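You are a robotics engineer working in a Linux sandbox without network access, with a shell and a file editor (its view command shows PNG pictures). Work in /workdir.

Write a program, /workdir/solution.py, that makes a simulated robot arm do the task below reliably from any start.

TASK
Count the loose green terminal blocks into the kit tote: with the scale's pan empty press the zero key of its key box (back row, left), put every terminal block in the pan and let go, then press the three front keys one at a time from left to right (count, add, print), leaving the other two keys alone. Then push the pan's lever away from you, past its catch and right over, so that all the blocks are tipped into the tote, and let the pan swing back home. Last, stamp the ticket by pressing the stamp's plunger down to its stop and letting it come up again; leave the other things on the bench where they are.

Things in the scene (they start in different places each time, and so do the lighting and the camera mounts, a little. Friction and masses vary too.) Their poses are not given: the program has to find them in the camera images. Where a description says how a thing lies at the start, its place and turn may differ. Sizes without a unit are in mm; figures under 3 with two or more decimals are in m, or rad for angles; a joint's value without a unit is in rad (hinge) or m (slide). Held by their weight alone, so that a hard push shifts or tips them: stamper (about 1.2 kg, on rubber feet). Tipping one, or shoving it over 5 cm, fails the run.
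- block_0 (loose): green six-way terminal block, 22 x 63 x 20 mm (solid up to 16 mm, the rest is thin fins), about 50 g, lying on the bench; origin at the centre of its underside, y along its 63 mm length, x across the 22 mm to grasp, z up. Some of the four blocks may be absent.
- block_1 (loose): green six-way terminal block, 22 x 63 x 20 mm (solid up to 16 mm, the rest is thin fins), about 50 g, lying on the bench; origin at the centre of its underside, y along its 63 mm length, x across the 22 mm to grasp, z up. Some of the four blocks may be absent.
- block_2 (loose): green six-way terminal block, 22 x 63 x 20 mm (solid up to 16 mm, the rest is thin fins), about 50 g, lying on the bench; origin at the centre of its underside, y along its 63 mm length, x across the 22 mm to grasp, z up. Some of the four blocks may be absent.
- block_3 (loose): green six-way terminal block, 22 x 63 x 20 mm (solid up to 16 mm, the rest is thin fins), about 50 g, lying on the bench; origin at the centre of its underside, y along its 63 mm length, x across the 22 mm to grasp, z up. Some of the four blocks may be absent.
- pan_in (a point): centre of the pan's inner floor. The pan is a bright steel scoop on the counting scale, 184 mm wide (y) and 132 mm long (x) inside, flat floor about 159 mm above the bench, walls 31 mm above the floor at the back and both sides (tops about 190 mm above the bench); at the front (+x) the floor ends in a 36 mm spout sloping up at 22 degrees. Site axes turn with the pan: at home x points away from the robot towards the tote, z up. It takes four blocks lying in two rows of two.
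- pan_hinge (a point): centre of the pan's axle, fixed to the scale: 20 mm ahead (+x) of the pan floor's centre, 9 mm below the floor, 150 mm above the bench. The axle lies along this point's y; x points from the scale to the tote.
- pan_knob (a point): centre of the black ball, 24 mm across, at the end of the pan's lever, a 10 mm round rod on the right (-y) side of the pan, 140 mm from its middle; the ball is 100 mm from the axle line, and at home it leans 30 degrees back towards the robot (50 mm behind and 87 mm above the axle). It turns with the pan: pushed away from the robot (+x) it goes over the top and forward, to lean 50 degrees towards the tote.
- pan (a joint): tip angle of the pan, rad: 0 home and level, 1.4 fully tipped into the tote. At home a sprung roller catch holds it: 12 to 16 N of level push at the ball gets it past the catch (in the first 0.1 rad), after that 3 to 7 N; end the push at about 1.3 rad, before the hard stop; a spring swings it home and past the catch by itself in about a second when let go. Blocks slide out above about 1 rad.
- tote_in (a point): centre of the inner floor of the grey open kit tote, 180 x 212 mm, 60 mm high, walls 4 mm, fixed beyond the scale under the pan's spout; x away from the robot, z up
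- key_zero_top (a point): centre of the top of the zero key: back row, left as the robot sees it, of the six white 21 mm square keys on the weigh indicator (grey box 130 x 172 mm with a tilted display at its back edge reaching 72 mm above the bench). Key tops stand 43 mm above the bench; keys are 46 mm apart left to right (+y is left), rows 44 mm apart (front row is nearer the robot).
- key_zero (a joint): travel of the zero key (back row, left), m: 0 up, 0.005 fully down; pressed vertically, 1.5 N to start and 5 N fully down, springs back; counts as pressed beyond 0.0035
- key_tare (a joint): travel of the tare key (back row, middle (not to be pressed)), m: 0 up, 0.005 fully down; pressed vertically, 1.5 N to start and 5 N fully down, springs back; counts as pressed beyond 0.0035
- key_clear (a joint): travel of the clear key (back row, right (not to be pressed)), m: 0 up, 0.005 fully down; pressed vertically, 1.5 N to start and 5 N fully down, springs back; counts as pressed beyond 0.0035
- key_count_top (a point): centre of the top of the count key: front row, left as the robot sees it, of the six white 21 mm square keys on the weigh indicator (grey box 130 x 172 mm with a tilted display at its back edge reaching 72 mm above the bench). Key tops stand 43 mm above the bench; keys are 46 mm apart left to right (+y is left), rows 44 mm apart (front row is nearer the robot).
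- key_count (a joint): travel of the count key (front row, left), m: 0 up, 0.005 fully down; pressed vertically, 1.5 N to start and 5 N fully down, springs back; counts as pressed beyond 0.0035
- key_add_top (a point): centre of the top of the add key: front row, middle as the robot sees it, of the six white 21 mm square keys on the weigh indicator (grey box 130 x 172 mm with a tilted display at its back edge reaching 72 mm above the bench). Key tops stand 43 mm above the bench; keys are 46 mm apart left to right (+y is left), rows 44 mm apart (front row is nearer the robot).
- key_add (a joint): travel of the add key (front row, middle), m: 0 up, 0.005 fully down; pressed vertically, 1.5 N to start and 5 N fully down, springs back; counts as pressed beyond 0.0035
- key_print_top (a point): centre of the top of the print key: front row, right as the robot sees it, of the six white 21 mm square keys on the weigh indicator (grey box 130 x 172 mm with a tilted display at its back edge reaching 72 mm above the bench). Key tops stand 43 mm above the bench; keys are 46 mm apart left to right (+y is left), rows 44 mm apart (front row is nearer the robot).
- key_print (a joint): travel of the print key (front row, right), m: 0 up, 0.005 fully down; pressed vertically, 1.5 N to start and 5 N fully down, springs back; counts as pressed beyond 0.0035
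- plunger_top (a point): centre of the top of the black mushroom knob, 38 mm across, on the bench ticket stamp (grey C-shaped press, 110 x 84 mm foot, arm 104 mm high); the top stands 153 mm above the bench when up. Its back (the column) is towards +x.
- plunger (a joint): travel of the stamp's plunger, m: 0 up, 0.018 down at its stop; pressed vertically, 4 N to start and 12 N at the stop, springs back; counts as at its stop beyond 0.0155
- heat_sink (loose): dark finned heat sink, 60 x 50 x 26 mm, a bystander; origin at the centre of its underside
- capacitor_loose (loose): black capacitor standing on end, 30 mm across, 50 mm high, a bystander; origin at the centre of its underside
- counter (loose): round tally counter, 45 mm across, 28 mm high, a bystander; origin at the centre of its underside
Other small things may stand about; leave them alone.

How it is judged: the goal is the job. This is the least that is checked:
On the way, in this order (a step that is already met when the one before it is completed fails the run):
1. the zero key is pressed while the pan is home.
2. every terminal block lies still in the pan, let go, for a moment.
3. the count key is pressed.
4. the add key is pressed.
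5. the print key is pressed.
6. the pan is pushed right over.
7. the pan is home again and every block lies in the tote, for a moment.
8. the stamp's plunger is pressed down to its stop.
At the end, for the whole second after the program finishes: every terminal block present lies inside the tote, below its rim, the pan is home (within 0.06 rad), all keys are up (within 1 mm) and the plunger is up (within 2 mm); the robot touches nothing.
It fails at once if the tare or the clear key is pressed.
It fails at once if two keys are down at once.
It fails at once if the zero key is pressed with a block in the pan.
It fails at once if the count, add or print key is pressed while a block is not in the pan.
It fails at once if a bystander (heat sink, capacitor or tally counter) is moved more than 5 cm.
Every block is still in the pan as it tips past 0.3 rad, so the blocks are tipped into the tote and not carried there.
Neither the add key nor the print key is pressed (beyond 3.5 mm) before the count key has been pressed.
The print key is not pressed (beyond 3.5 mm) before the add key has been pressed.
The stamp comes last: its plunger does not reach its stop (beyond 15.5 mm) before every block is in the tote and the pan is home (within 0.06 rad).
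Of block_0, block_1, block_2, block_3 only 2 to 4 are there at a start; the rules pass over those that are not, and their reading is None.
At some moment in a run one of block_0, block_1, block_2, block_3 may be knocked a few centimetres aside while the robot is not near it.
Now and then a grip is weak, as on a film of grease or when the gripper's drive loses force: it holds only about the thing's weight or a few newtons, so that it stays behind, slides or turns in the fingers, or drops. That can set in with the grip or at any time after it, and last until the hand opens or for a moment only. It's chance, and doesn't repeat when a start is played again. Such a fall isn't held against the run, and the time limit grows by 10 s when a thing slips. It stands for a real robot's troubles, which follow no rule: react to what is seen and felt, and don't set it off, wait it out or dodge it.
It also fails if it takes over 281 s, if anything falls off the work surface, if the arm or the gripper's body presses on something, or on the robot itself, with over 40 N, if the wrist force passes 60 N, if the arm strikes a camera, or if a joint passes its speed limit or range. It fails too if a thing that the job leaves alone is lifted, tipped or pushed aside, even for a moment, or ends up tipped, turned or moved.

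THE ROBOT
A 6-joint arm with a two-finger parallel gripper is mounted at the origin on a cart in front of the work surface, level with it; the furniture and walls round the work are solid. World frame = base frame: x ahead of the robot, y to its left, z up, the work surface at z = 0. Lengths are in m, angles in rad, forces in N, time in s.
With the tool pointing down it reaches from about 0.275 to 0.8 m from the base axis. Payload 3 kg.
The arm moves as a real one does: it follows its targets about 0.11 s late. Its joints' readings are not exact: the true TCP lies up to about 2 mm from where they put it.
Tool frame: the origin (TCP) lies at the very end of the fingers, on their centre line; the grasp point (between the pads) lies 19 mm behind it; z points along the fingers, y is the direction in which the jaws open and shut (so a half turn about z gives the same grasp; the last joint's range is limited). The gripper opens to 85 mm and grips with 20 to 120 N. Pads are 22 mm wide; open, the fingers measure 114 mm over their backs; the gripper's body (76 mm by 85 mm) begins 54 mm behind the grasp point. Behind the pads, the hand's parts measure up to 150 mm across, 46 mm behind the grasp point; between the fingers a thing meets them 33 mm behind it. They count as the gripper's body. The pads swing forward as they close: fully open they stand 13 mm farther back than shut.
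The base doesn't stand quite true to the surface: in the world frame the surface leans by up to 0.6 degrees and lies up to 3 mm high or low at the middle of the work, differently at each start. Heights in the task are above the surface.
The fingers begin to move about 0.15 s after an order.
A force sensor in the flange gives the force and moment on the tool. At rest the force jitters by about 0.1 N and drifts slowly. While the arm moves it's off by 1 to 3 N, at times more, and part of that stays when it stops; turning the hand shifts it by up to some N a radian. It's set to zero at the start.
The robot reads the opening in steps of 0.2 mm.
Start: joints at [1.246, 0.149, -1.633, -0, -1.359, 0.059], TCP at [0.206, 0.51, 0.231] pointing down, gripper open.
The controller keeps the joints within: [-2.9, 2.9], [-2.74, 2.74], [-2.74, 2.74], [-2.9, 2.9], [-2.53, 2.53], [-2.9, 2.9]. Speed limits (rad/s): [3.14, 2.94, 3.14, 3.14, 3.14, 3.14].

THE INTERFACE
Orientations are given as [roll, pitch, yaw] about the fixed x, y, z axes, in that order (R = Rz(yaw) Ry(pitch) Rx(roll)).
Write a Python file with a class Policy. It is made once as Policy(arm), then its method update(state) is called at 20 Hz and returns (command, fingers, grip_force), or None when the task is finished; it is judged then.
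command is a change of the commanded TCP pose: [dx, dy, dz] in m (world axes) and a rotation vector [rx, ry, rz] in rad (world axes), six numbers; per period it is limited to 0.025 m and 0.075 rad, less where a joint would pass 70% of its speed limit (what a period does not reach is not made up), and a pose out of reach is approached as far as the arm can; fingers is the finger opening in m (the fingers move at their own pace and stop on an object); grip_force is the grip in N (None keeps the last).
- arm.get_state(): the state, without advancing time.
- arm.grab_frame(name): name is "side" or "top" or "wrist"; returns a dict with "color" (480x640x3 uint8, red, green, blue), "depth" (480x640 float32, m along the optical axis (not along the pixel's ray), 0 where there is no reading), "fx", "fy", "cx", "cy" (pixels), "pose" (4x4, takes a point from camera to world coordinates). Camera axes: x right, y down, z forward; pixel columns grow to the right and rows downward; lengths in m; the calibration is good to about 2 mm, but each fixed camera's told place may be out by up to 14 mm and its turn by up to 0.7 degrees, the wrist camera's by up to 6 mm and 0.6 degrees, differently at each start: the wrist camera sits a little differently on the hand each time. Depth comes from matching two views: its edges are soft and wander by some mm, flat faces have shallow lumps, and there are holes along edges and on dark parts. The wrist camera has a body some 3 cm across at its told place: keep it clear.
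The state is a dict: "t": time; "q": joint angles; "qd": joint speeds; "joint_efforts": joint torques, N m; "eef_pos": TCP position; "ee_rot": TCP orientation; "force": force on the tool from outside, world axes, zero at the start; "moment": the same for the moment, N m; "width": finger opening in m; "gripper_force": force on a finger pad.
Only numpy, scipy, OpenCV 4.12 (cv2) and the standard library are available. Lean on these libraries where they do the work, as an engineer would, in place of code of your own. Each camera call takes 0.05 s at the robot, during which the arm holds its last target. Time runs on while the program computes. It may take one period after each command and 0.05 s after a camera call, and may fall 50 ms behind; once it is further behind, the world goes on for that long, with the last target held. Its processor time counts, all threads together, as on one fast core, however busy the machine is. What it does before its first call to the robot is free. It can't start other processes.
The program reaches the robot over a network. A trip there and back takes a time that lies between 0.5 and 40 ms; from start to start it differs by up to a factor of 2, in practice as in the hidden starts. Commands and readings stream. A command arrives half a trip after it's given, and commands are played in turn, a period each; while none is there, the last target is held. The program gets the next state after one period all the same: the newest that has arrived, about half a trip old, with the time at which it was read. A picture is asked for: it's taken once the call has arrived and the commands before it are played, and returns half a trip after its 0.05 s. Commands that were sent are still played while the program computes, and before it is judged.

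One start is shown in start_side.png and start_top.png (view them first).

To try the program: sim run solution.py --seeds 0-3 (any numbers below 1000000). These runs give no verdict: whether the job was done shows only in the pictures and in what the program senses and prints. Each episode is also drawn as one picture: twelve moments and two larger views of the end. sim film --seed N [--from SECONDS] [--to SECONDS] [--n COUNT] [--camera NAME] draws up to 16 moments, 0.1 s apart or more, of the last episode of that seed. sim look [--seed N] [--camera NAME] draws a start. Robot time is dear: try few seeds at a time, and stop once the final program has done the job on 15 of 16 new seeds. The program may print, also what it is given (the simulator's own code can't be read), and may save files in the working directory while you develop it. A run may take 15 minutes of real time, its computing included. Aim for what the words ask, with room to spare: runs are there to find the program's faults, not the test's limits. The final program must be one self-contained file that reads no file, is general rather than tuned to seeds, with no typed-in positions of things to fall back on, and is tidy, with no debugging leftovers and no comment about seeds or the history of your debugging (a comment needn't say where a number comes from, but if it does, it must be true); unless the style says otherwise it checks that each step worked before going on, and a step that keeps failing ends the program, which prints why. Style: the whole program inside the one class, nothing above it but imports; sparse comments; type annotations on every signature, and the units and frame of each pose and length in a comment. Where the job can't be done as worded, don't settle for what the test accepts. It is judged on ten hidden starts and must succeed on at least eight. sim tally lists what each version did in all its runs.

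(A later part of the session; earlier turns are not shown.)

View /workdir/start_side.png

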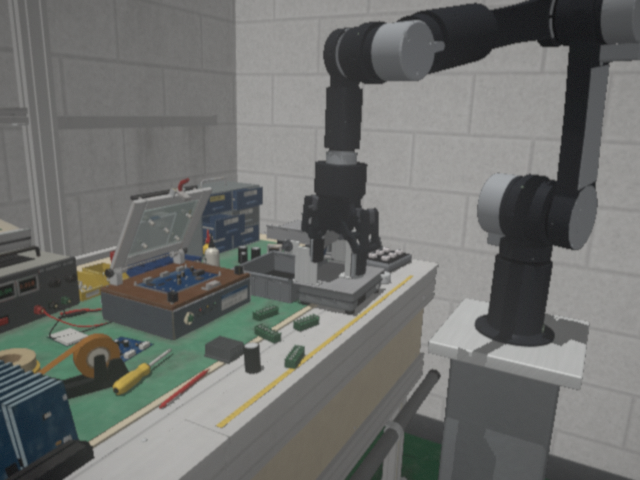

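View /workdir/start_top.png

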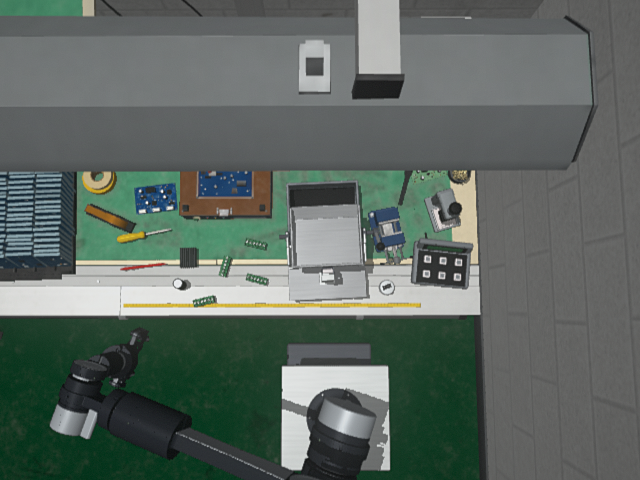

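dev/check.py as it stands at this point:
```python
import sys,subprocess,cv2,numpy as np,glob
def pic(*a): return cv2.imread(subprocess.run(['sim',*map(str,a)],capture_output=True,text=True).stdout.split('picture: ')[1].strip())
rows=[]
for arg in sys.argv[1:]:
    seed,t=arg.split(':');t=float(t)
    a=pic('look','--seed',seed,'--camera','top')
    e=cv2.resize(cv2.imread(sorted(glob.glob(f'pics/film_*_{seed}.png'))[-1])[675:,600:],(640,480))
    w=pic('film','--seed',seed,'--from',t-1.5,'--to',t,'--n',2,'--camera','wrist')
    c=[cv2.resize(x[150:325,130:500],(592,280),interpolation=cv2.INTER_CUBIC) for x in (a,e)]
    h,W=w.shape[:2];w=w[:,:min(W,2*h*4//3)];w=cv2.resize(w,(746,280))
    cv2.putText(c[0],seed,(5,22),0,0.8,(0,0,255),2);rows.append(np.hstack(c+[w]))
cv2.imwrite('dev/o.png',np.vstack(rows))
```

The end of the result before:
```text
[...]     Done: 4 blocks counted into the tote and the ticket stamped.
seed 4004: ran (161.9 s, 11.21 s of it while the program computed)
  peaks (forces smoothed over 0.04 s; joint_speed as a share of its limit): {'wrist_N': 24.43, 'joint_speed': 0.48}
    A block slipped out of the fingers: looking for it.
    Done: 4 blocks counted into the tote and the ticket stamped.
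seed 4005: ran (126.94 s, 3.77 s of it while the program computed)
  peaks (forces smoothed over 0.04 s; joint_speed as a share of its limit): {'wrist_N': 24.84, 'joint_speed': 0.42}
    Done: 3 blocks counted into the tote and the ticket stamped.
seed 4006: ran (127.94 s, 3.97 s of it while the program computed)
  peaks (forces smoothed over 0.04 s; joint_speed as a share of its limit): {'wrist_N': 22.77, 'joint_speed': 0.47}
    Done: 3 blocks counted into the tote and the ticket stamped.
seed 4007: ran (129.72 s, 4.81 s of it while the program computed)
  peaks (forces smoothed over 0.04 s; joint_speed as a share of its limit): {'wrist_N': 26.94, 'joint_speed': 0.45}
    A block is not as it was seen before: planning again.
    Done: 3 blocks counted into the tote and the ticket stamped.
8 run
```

```bash
cd /workdir; md5sum solution.py; sim tally solution.py | tail -20; python3 dev/check.py 4000:96.7 4001:136 4002:96 4003:139 && cp dev/o.png dev/c1.png; python3 dev/check.py 4004:149.6 4005:114.6 4006:115.6 4007:117.4 && cp dev/o.png dev/c2.png
```

View /workdir/dev/c1.png

View /workdir/dev/c2.png

```text
b1c89399b99e944e5bd94706dd76f186  solution.py
versions 1-4: 7 runs
version 5, dev/logged.py: 2 runs, on seeds 10,15; peak wrist force 28 N, highest fall 199 mm, largest shift of a thing to be left alone 4 mm
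version 6, dev/logged.py: 1 runs, on seeds 13; peak wrist force 38 N, highest fall 7 mm, largest shift of a thing to be left alone 0 mm
version 7, dev/logged.py: 1 runs, on seeds 13; peak wrist force 18 N, highest fall 163 mm, largest shift of a thing to be left alone 0 mm
version 8, dev/logged.py: 4 runs, on seeds 6,11-12,25; peak wrist force 25 N, highest fall 91 mm, largest shift of a thing to be left alone 0 mm
version 9, solution.py: 10 runs, on seeds 1000-1009; peak wrist force 27 N, highest fall 94 mm, largest shift of a thing to be left alone 0 mm
version 10, dev/logged.py: 1 runs, on seeds 1009; peak wrist force 23 N, highest fall 58 mm, largest shift of a thing to be left alone 0 mm
version 11, solution.py: 8 runs, on seeds 1009,2000-2006; peak wrist force 27 N, highest fall 94 mm, largest shift of a thing to be left alone 1 mm
version 12, dev/logged.py: 2 runs, on seeds 2000,2004; peak wrist force 22 N, highest fall 0 mm, largest shift of a thing to be left alone 0 mm
version 13, solution.py: 11 runs, on seeds 2000,2004-2005,3000-3007; peak wrist force 28 N, highest fall 97 mm, largest shift of a thing to be left alone 1 mm
version 14, dev/logged.py: 1 runs, on seeds 3006; peak wrist force 15 N, highest fall 0 mm, largest shift of a thing to be left alone 0 mm
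version 15, dev/logged.py: 1 runs, on seeds 3006; peak wrist force 16 N, highest fall 0 mm, largest shift of a thing to be left alone 0 mm
version 16, solution.py as it stands: 8 runs, on seeds 4000-4007; peak wrist force 27 N, highest fall 95 mm, largest shift of a thing to be left alone 0 mm
```

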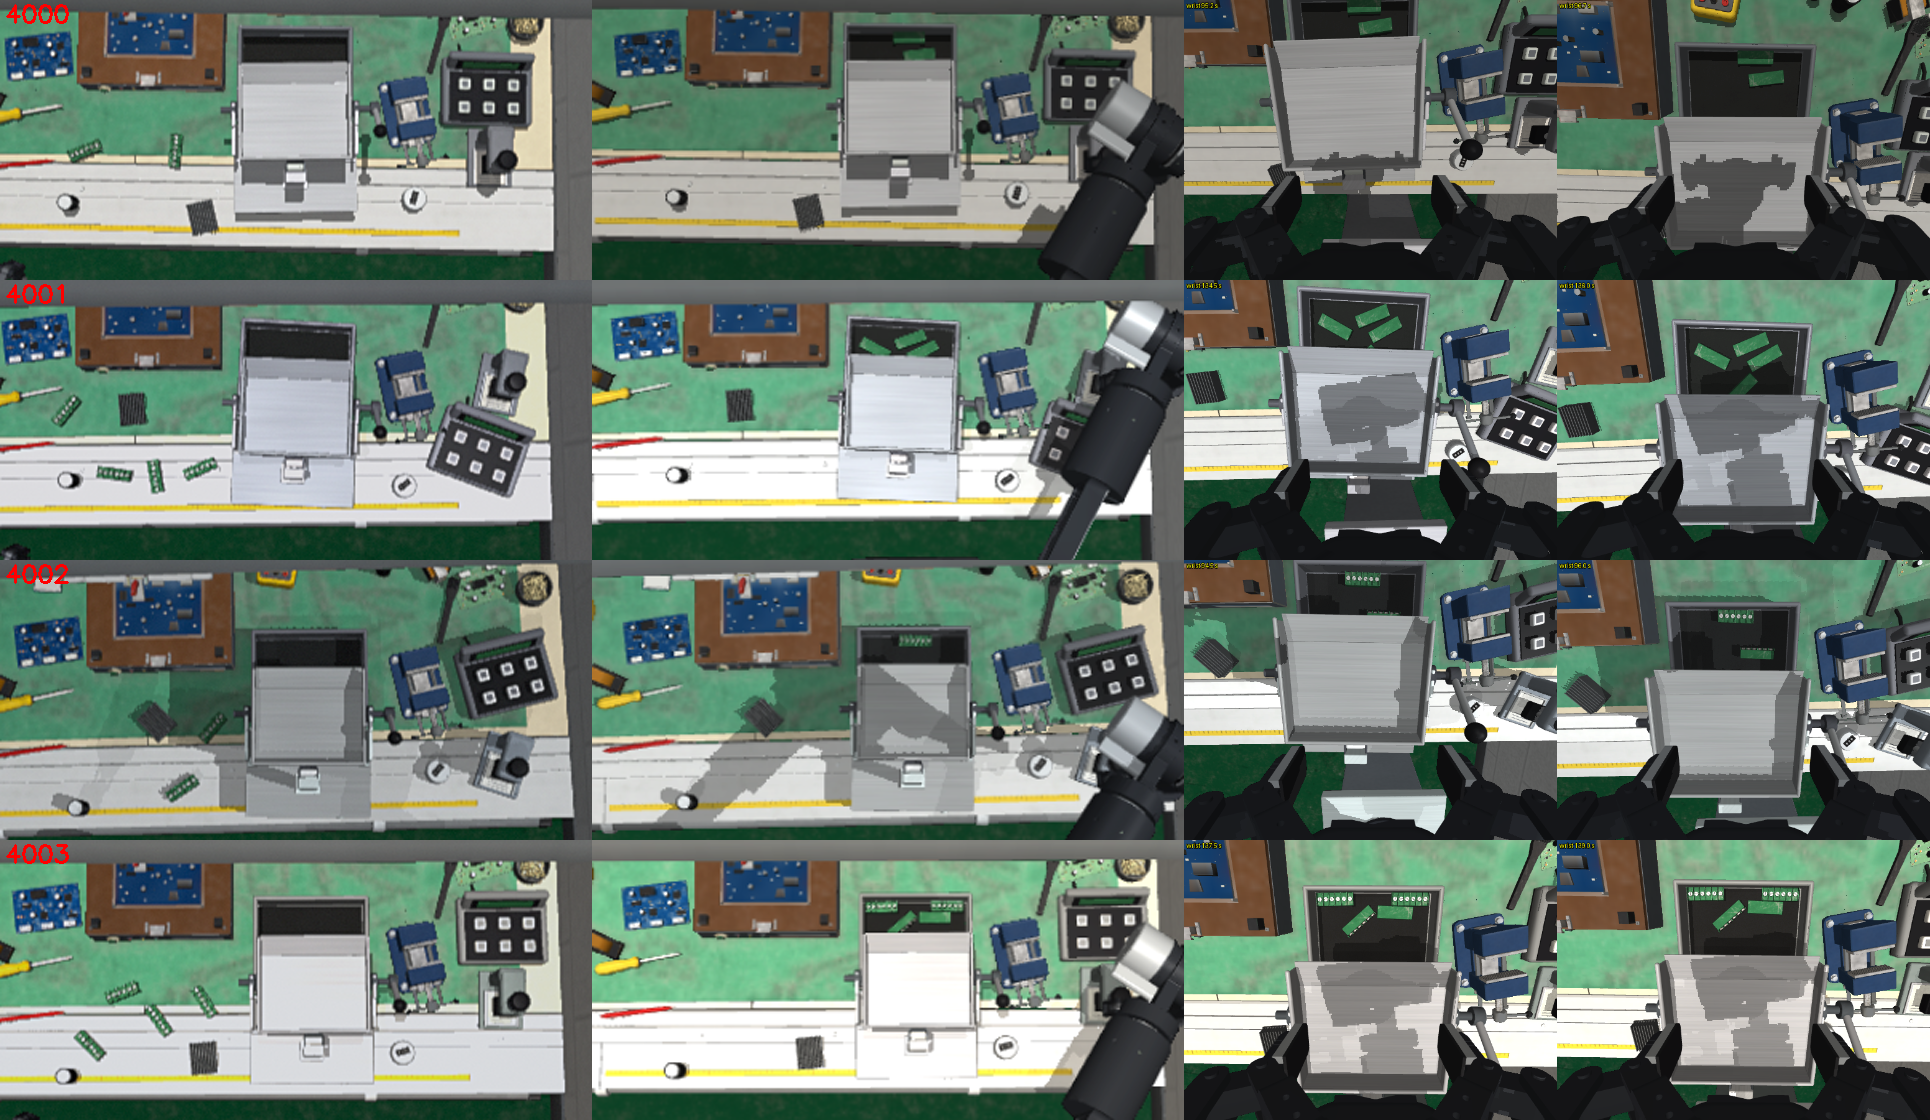

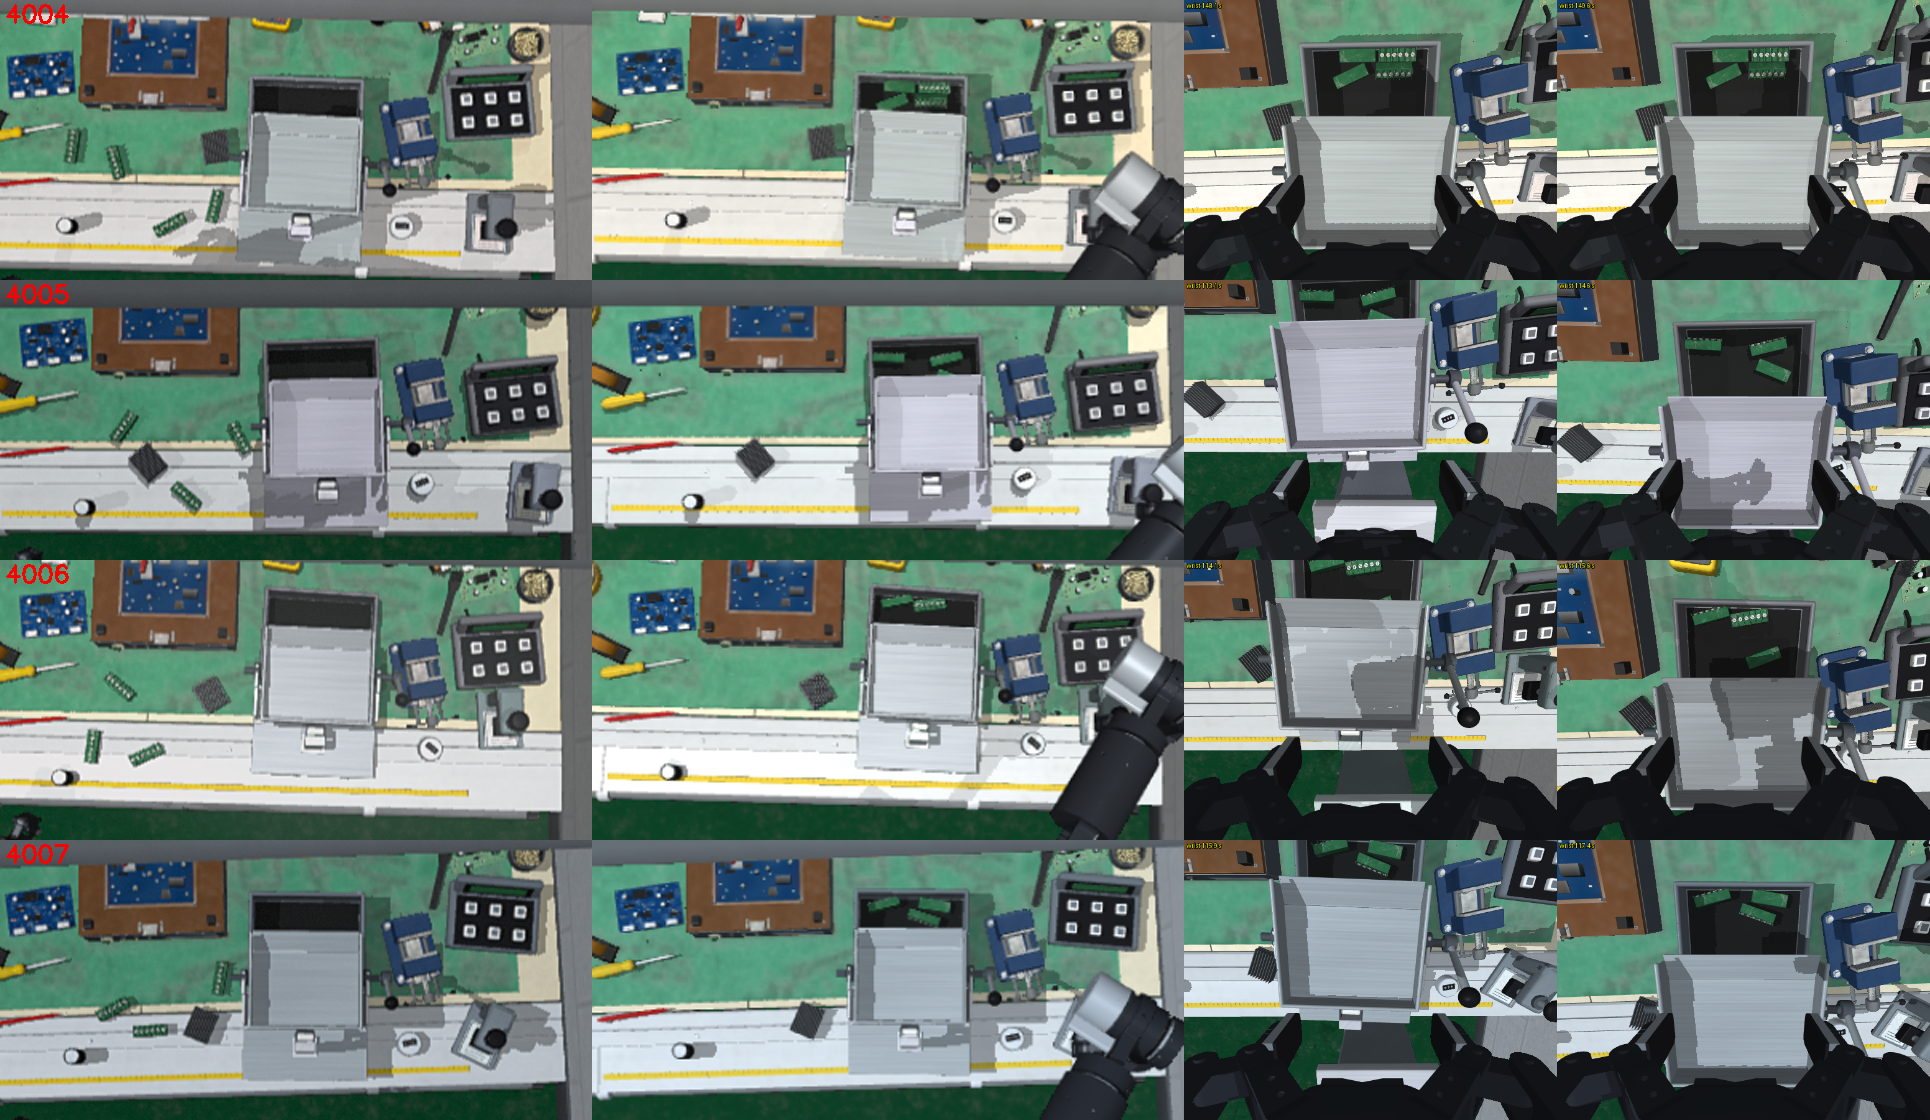

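```bash
cd /workdir; sim run solution.py --seeds 4008-4015 | grep -v -e drawn -e printed: | tee dev/final2.txt; sim tally solution.py | tail -1
```

```text
seed 4008: ran (106.73 s, 3.14 s of it while the program computed)
  peaks (forces smoothed over 0.04 s; joint_speed as a share of its limit): {'wrist_N': 25.41, 'joint_speed': 0.45}
    Done: 2 blocks counted into the tote and the ticket stamped.
seed 4009: ran (108.08 s, 3.24 s of it while the program computed)
  peaks (forces smoothed over 0.04 s; joint_speed as a share of its limit): {'wrist_N': 23.51, 'joint_speed': 0.45}
    Done: 2 blocks counted into the tote and the ticket stamped.
seed 4010: ran (126.82 s, 4.76 s of it while the program computed)
  peaks (forces smoothed over 0.04 s; joint_speed as a share of its limit): {'wrist_N': 25.23, 'joint_speed': 0.44}
    Done: 3 blocks counted into the tote and the ticket stamped.
seed 4011: ran (106.93 s, 3.67 s of it while the program computed)
  peaks (forces smoothed over 0.04 s; joint_speed as a share of its limit): {'wrist_N': 25.2, 'joint_speed': 0.44}
    Done: 2 blocks counted into the tote and the ticket stamped.
seed 4012: ran (127.47 s, 4.46 s of it while the program computed)
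  peaks (forces smoothed over 0.04 s; joint_speed as a share of its limit): {'wrist_N': 23.11, 'joint_speed': 0.5}
    Done: 3 blocks counted into the tote and the ticket stamped.
seed 4013: ran (125.89 s, 2.9 s of it while the program computed)
  peaks (forces smoothed over 0.04 s; joint_speed as a share of its limit): {'wrist_N': 21.56, 'joint_speed': 0.5}
    Done: 3 blocks counted into the tote and the ticket stamped.
seed 4014: ran (125.63 s, 3.55 s of it while the program computed)
  peaks (forces smoothed over 0.04 s; joint_speed as a share of its limit): {'wrist_N': 21.3, 'joint_speed': 0.42}
    Done: 3 blocks counted into the tote and the ticket stamped.
seed 4015: ran (128.34 s, 4.71 s of it while the program computed)
  peaks (forces smoothed over 0.04 s; joint_speed as a share of its limit): {'wrist_N': 25.44, 'joint_speed': 0.56}
    Done: 3 blocks counted into the tote and the ticket stamped.
8 run
version 16, solution.py as it stands: 16 runs, on seeds 4000-4015; peak wrist force 27 N, highest fall 95 mm, largest shift of a thing to be left alone 0 mm
```

```bash
cd /workdir; python3 dev/check.py 4008:94.5 4009:95.8 4010:114.5 4011:94.7 && cp dev/o.png dev/c1.png; python3 dev/check.py 4012:115.2 4013:113.6 4014:113.4 4015:116 && cp dev/o.png dev/c2.png; md5sum solution.py; grep -n -i -E 'seed|debug|dbg|open\(|pickle|todo' solution.py; wc -l solution.py
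```

View /workdir/dev/c1.png

View /workdir/dev/c2.png

```text
b1c89399b99e944e5bd94706dd76f186  solution.py
907 solution.py
```

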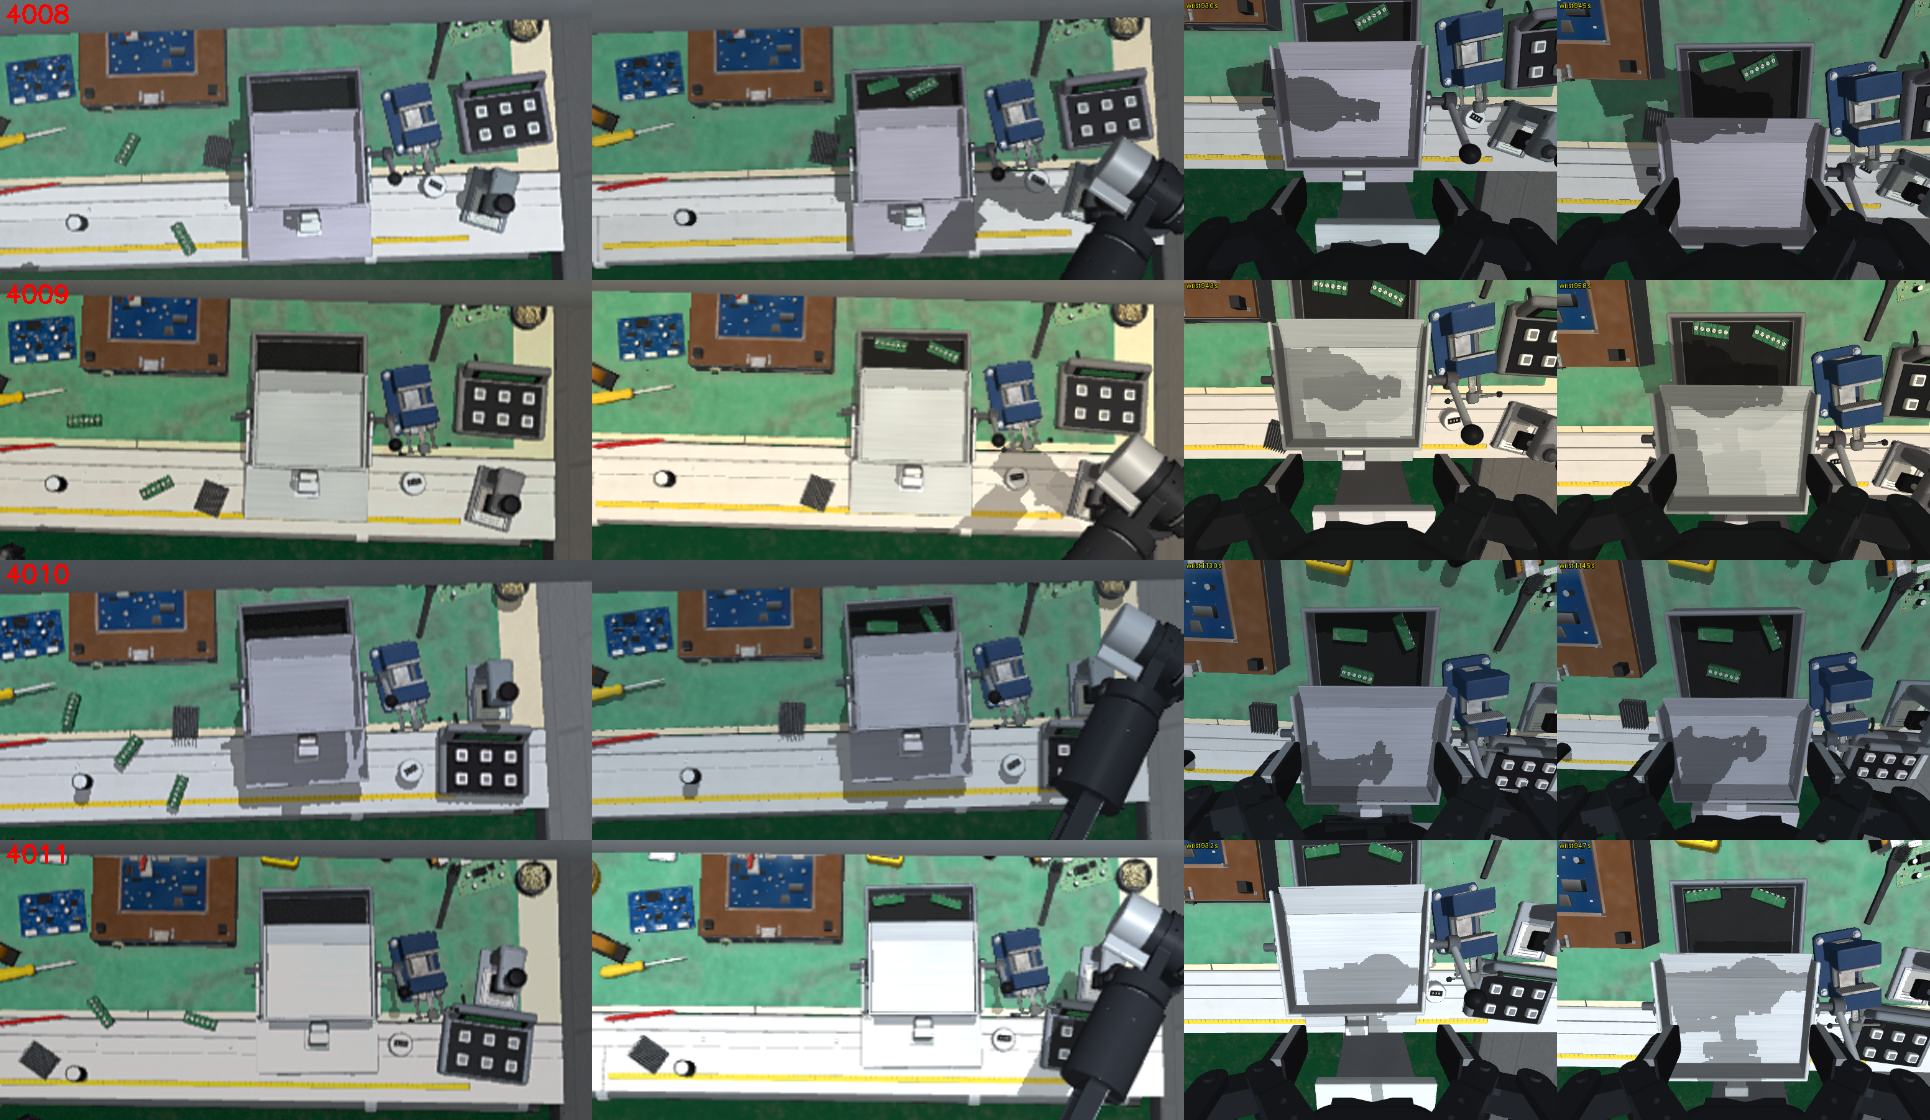

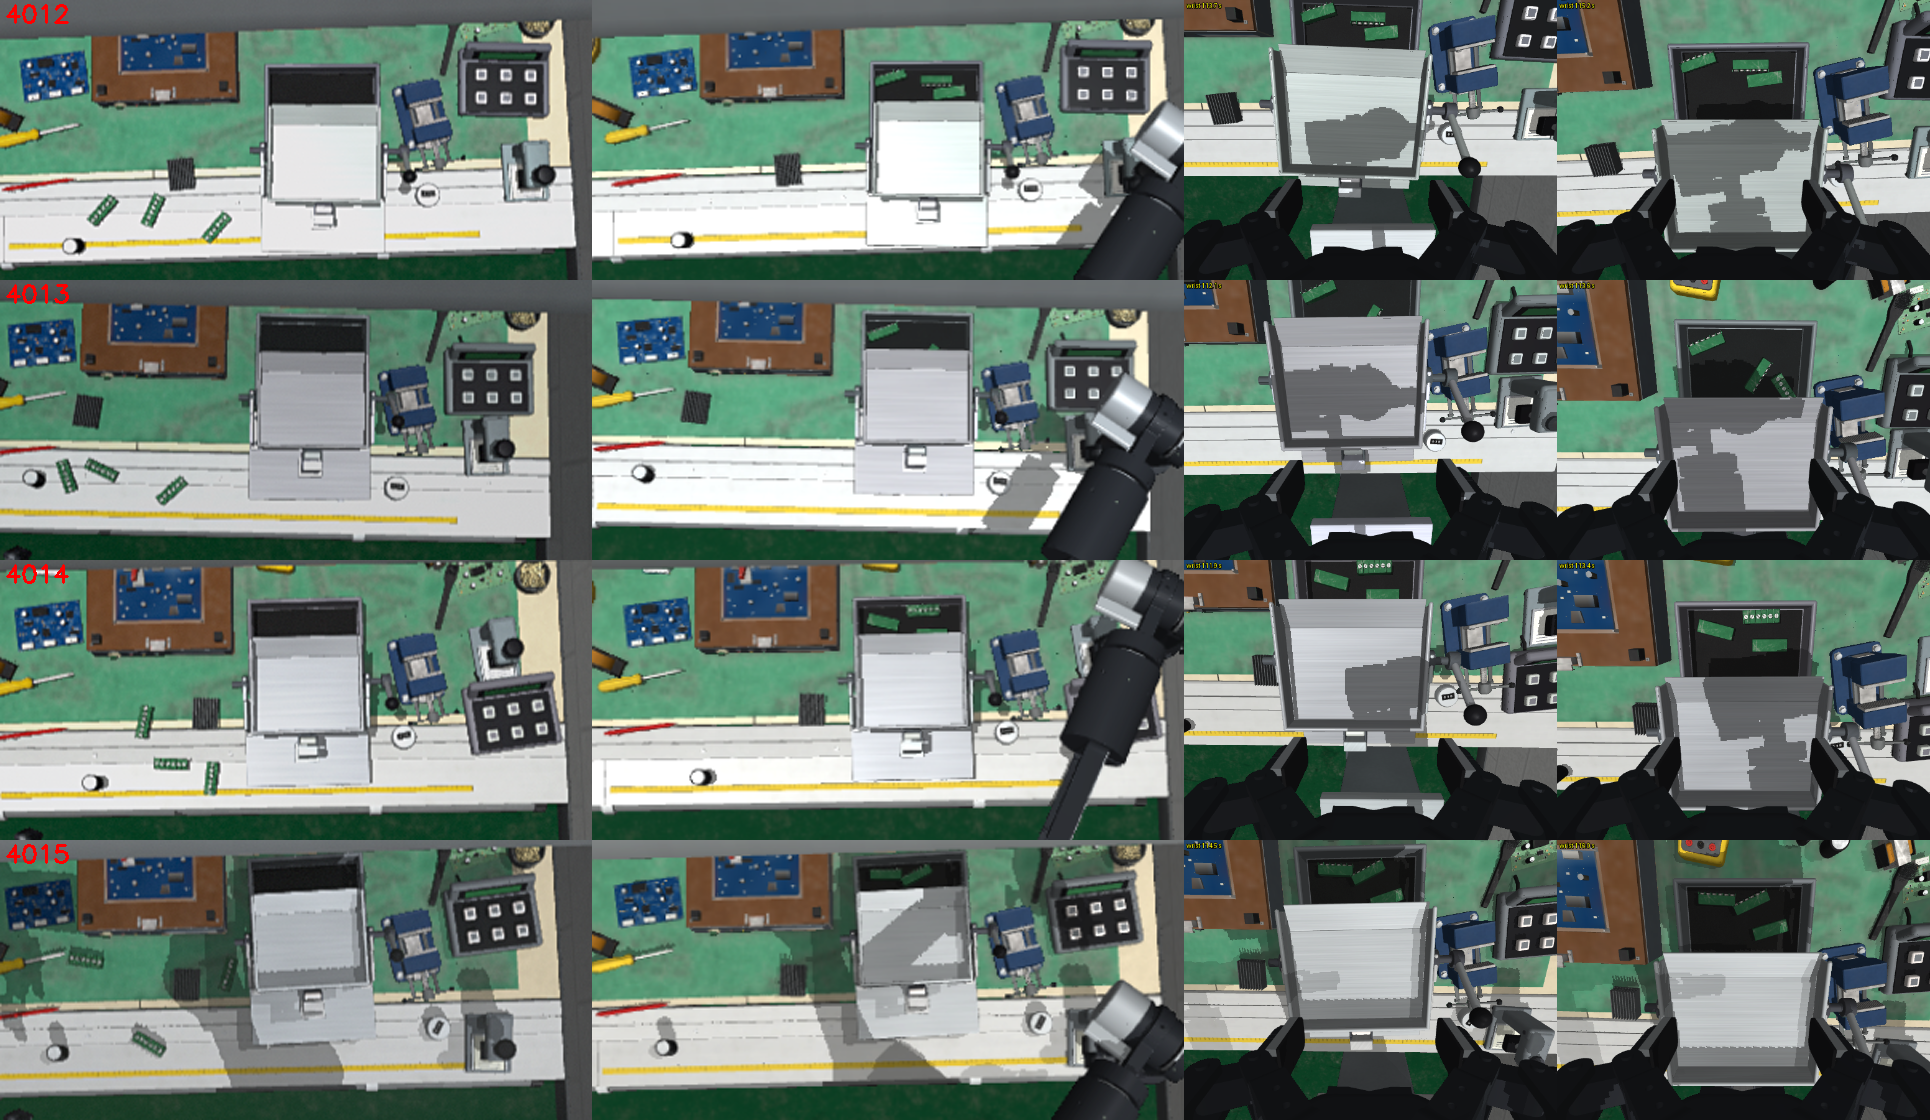

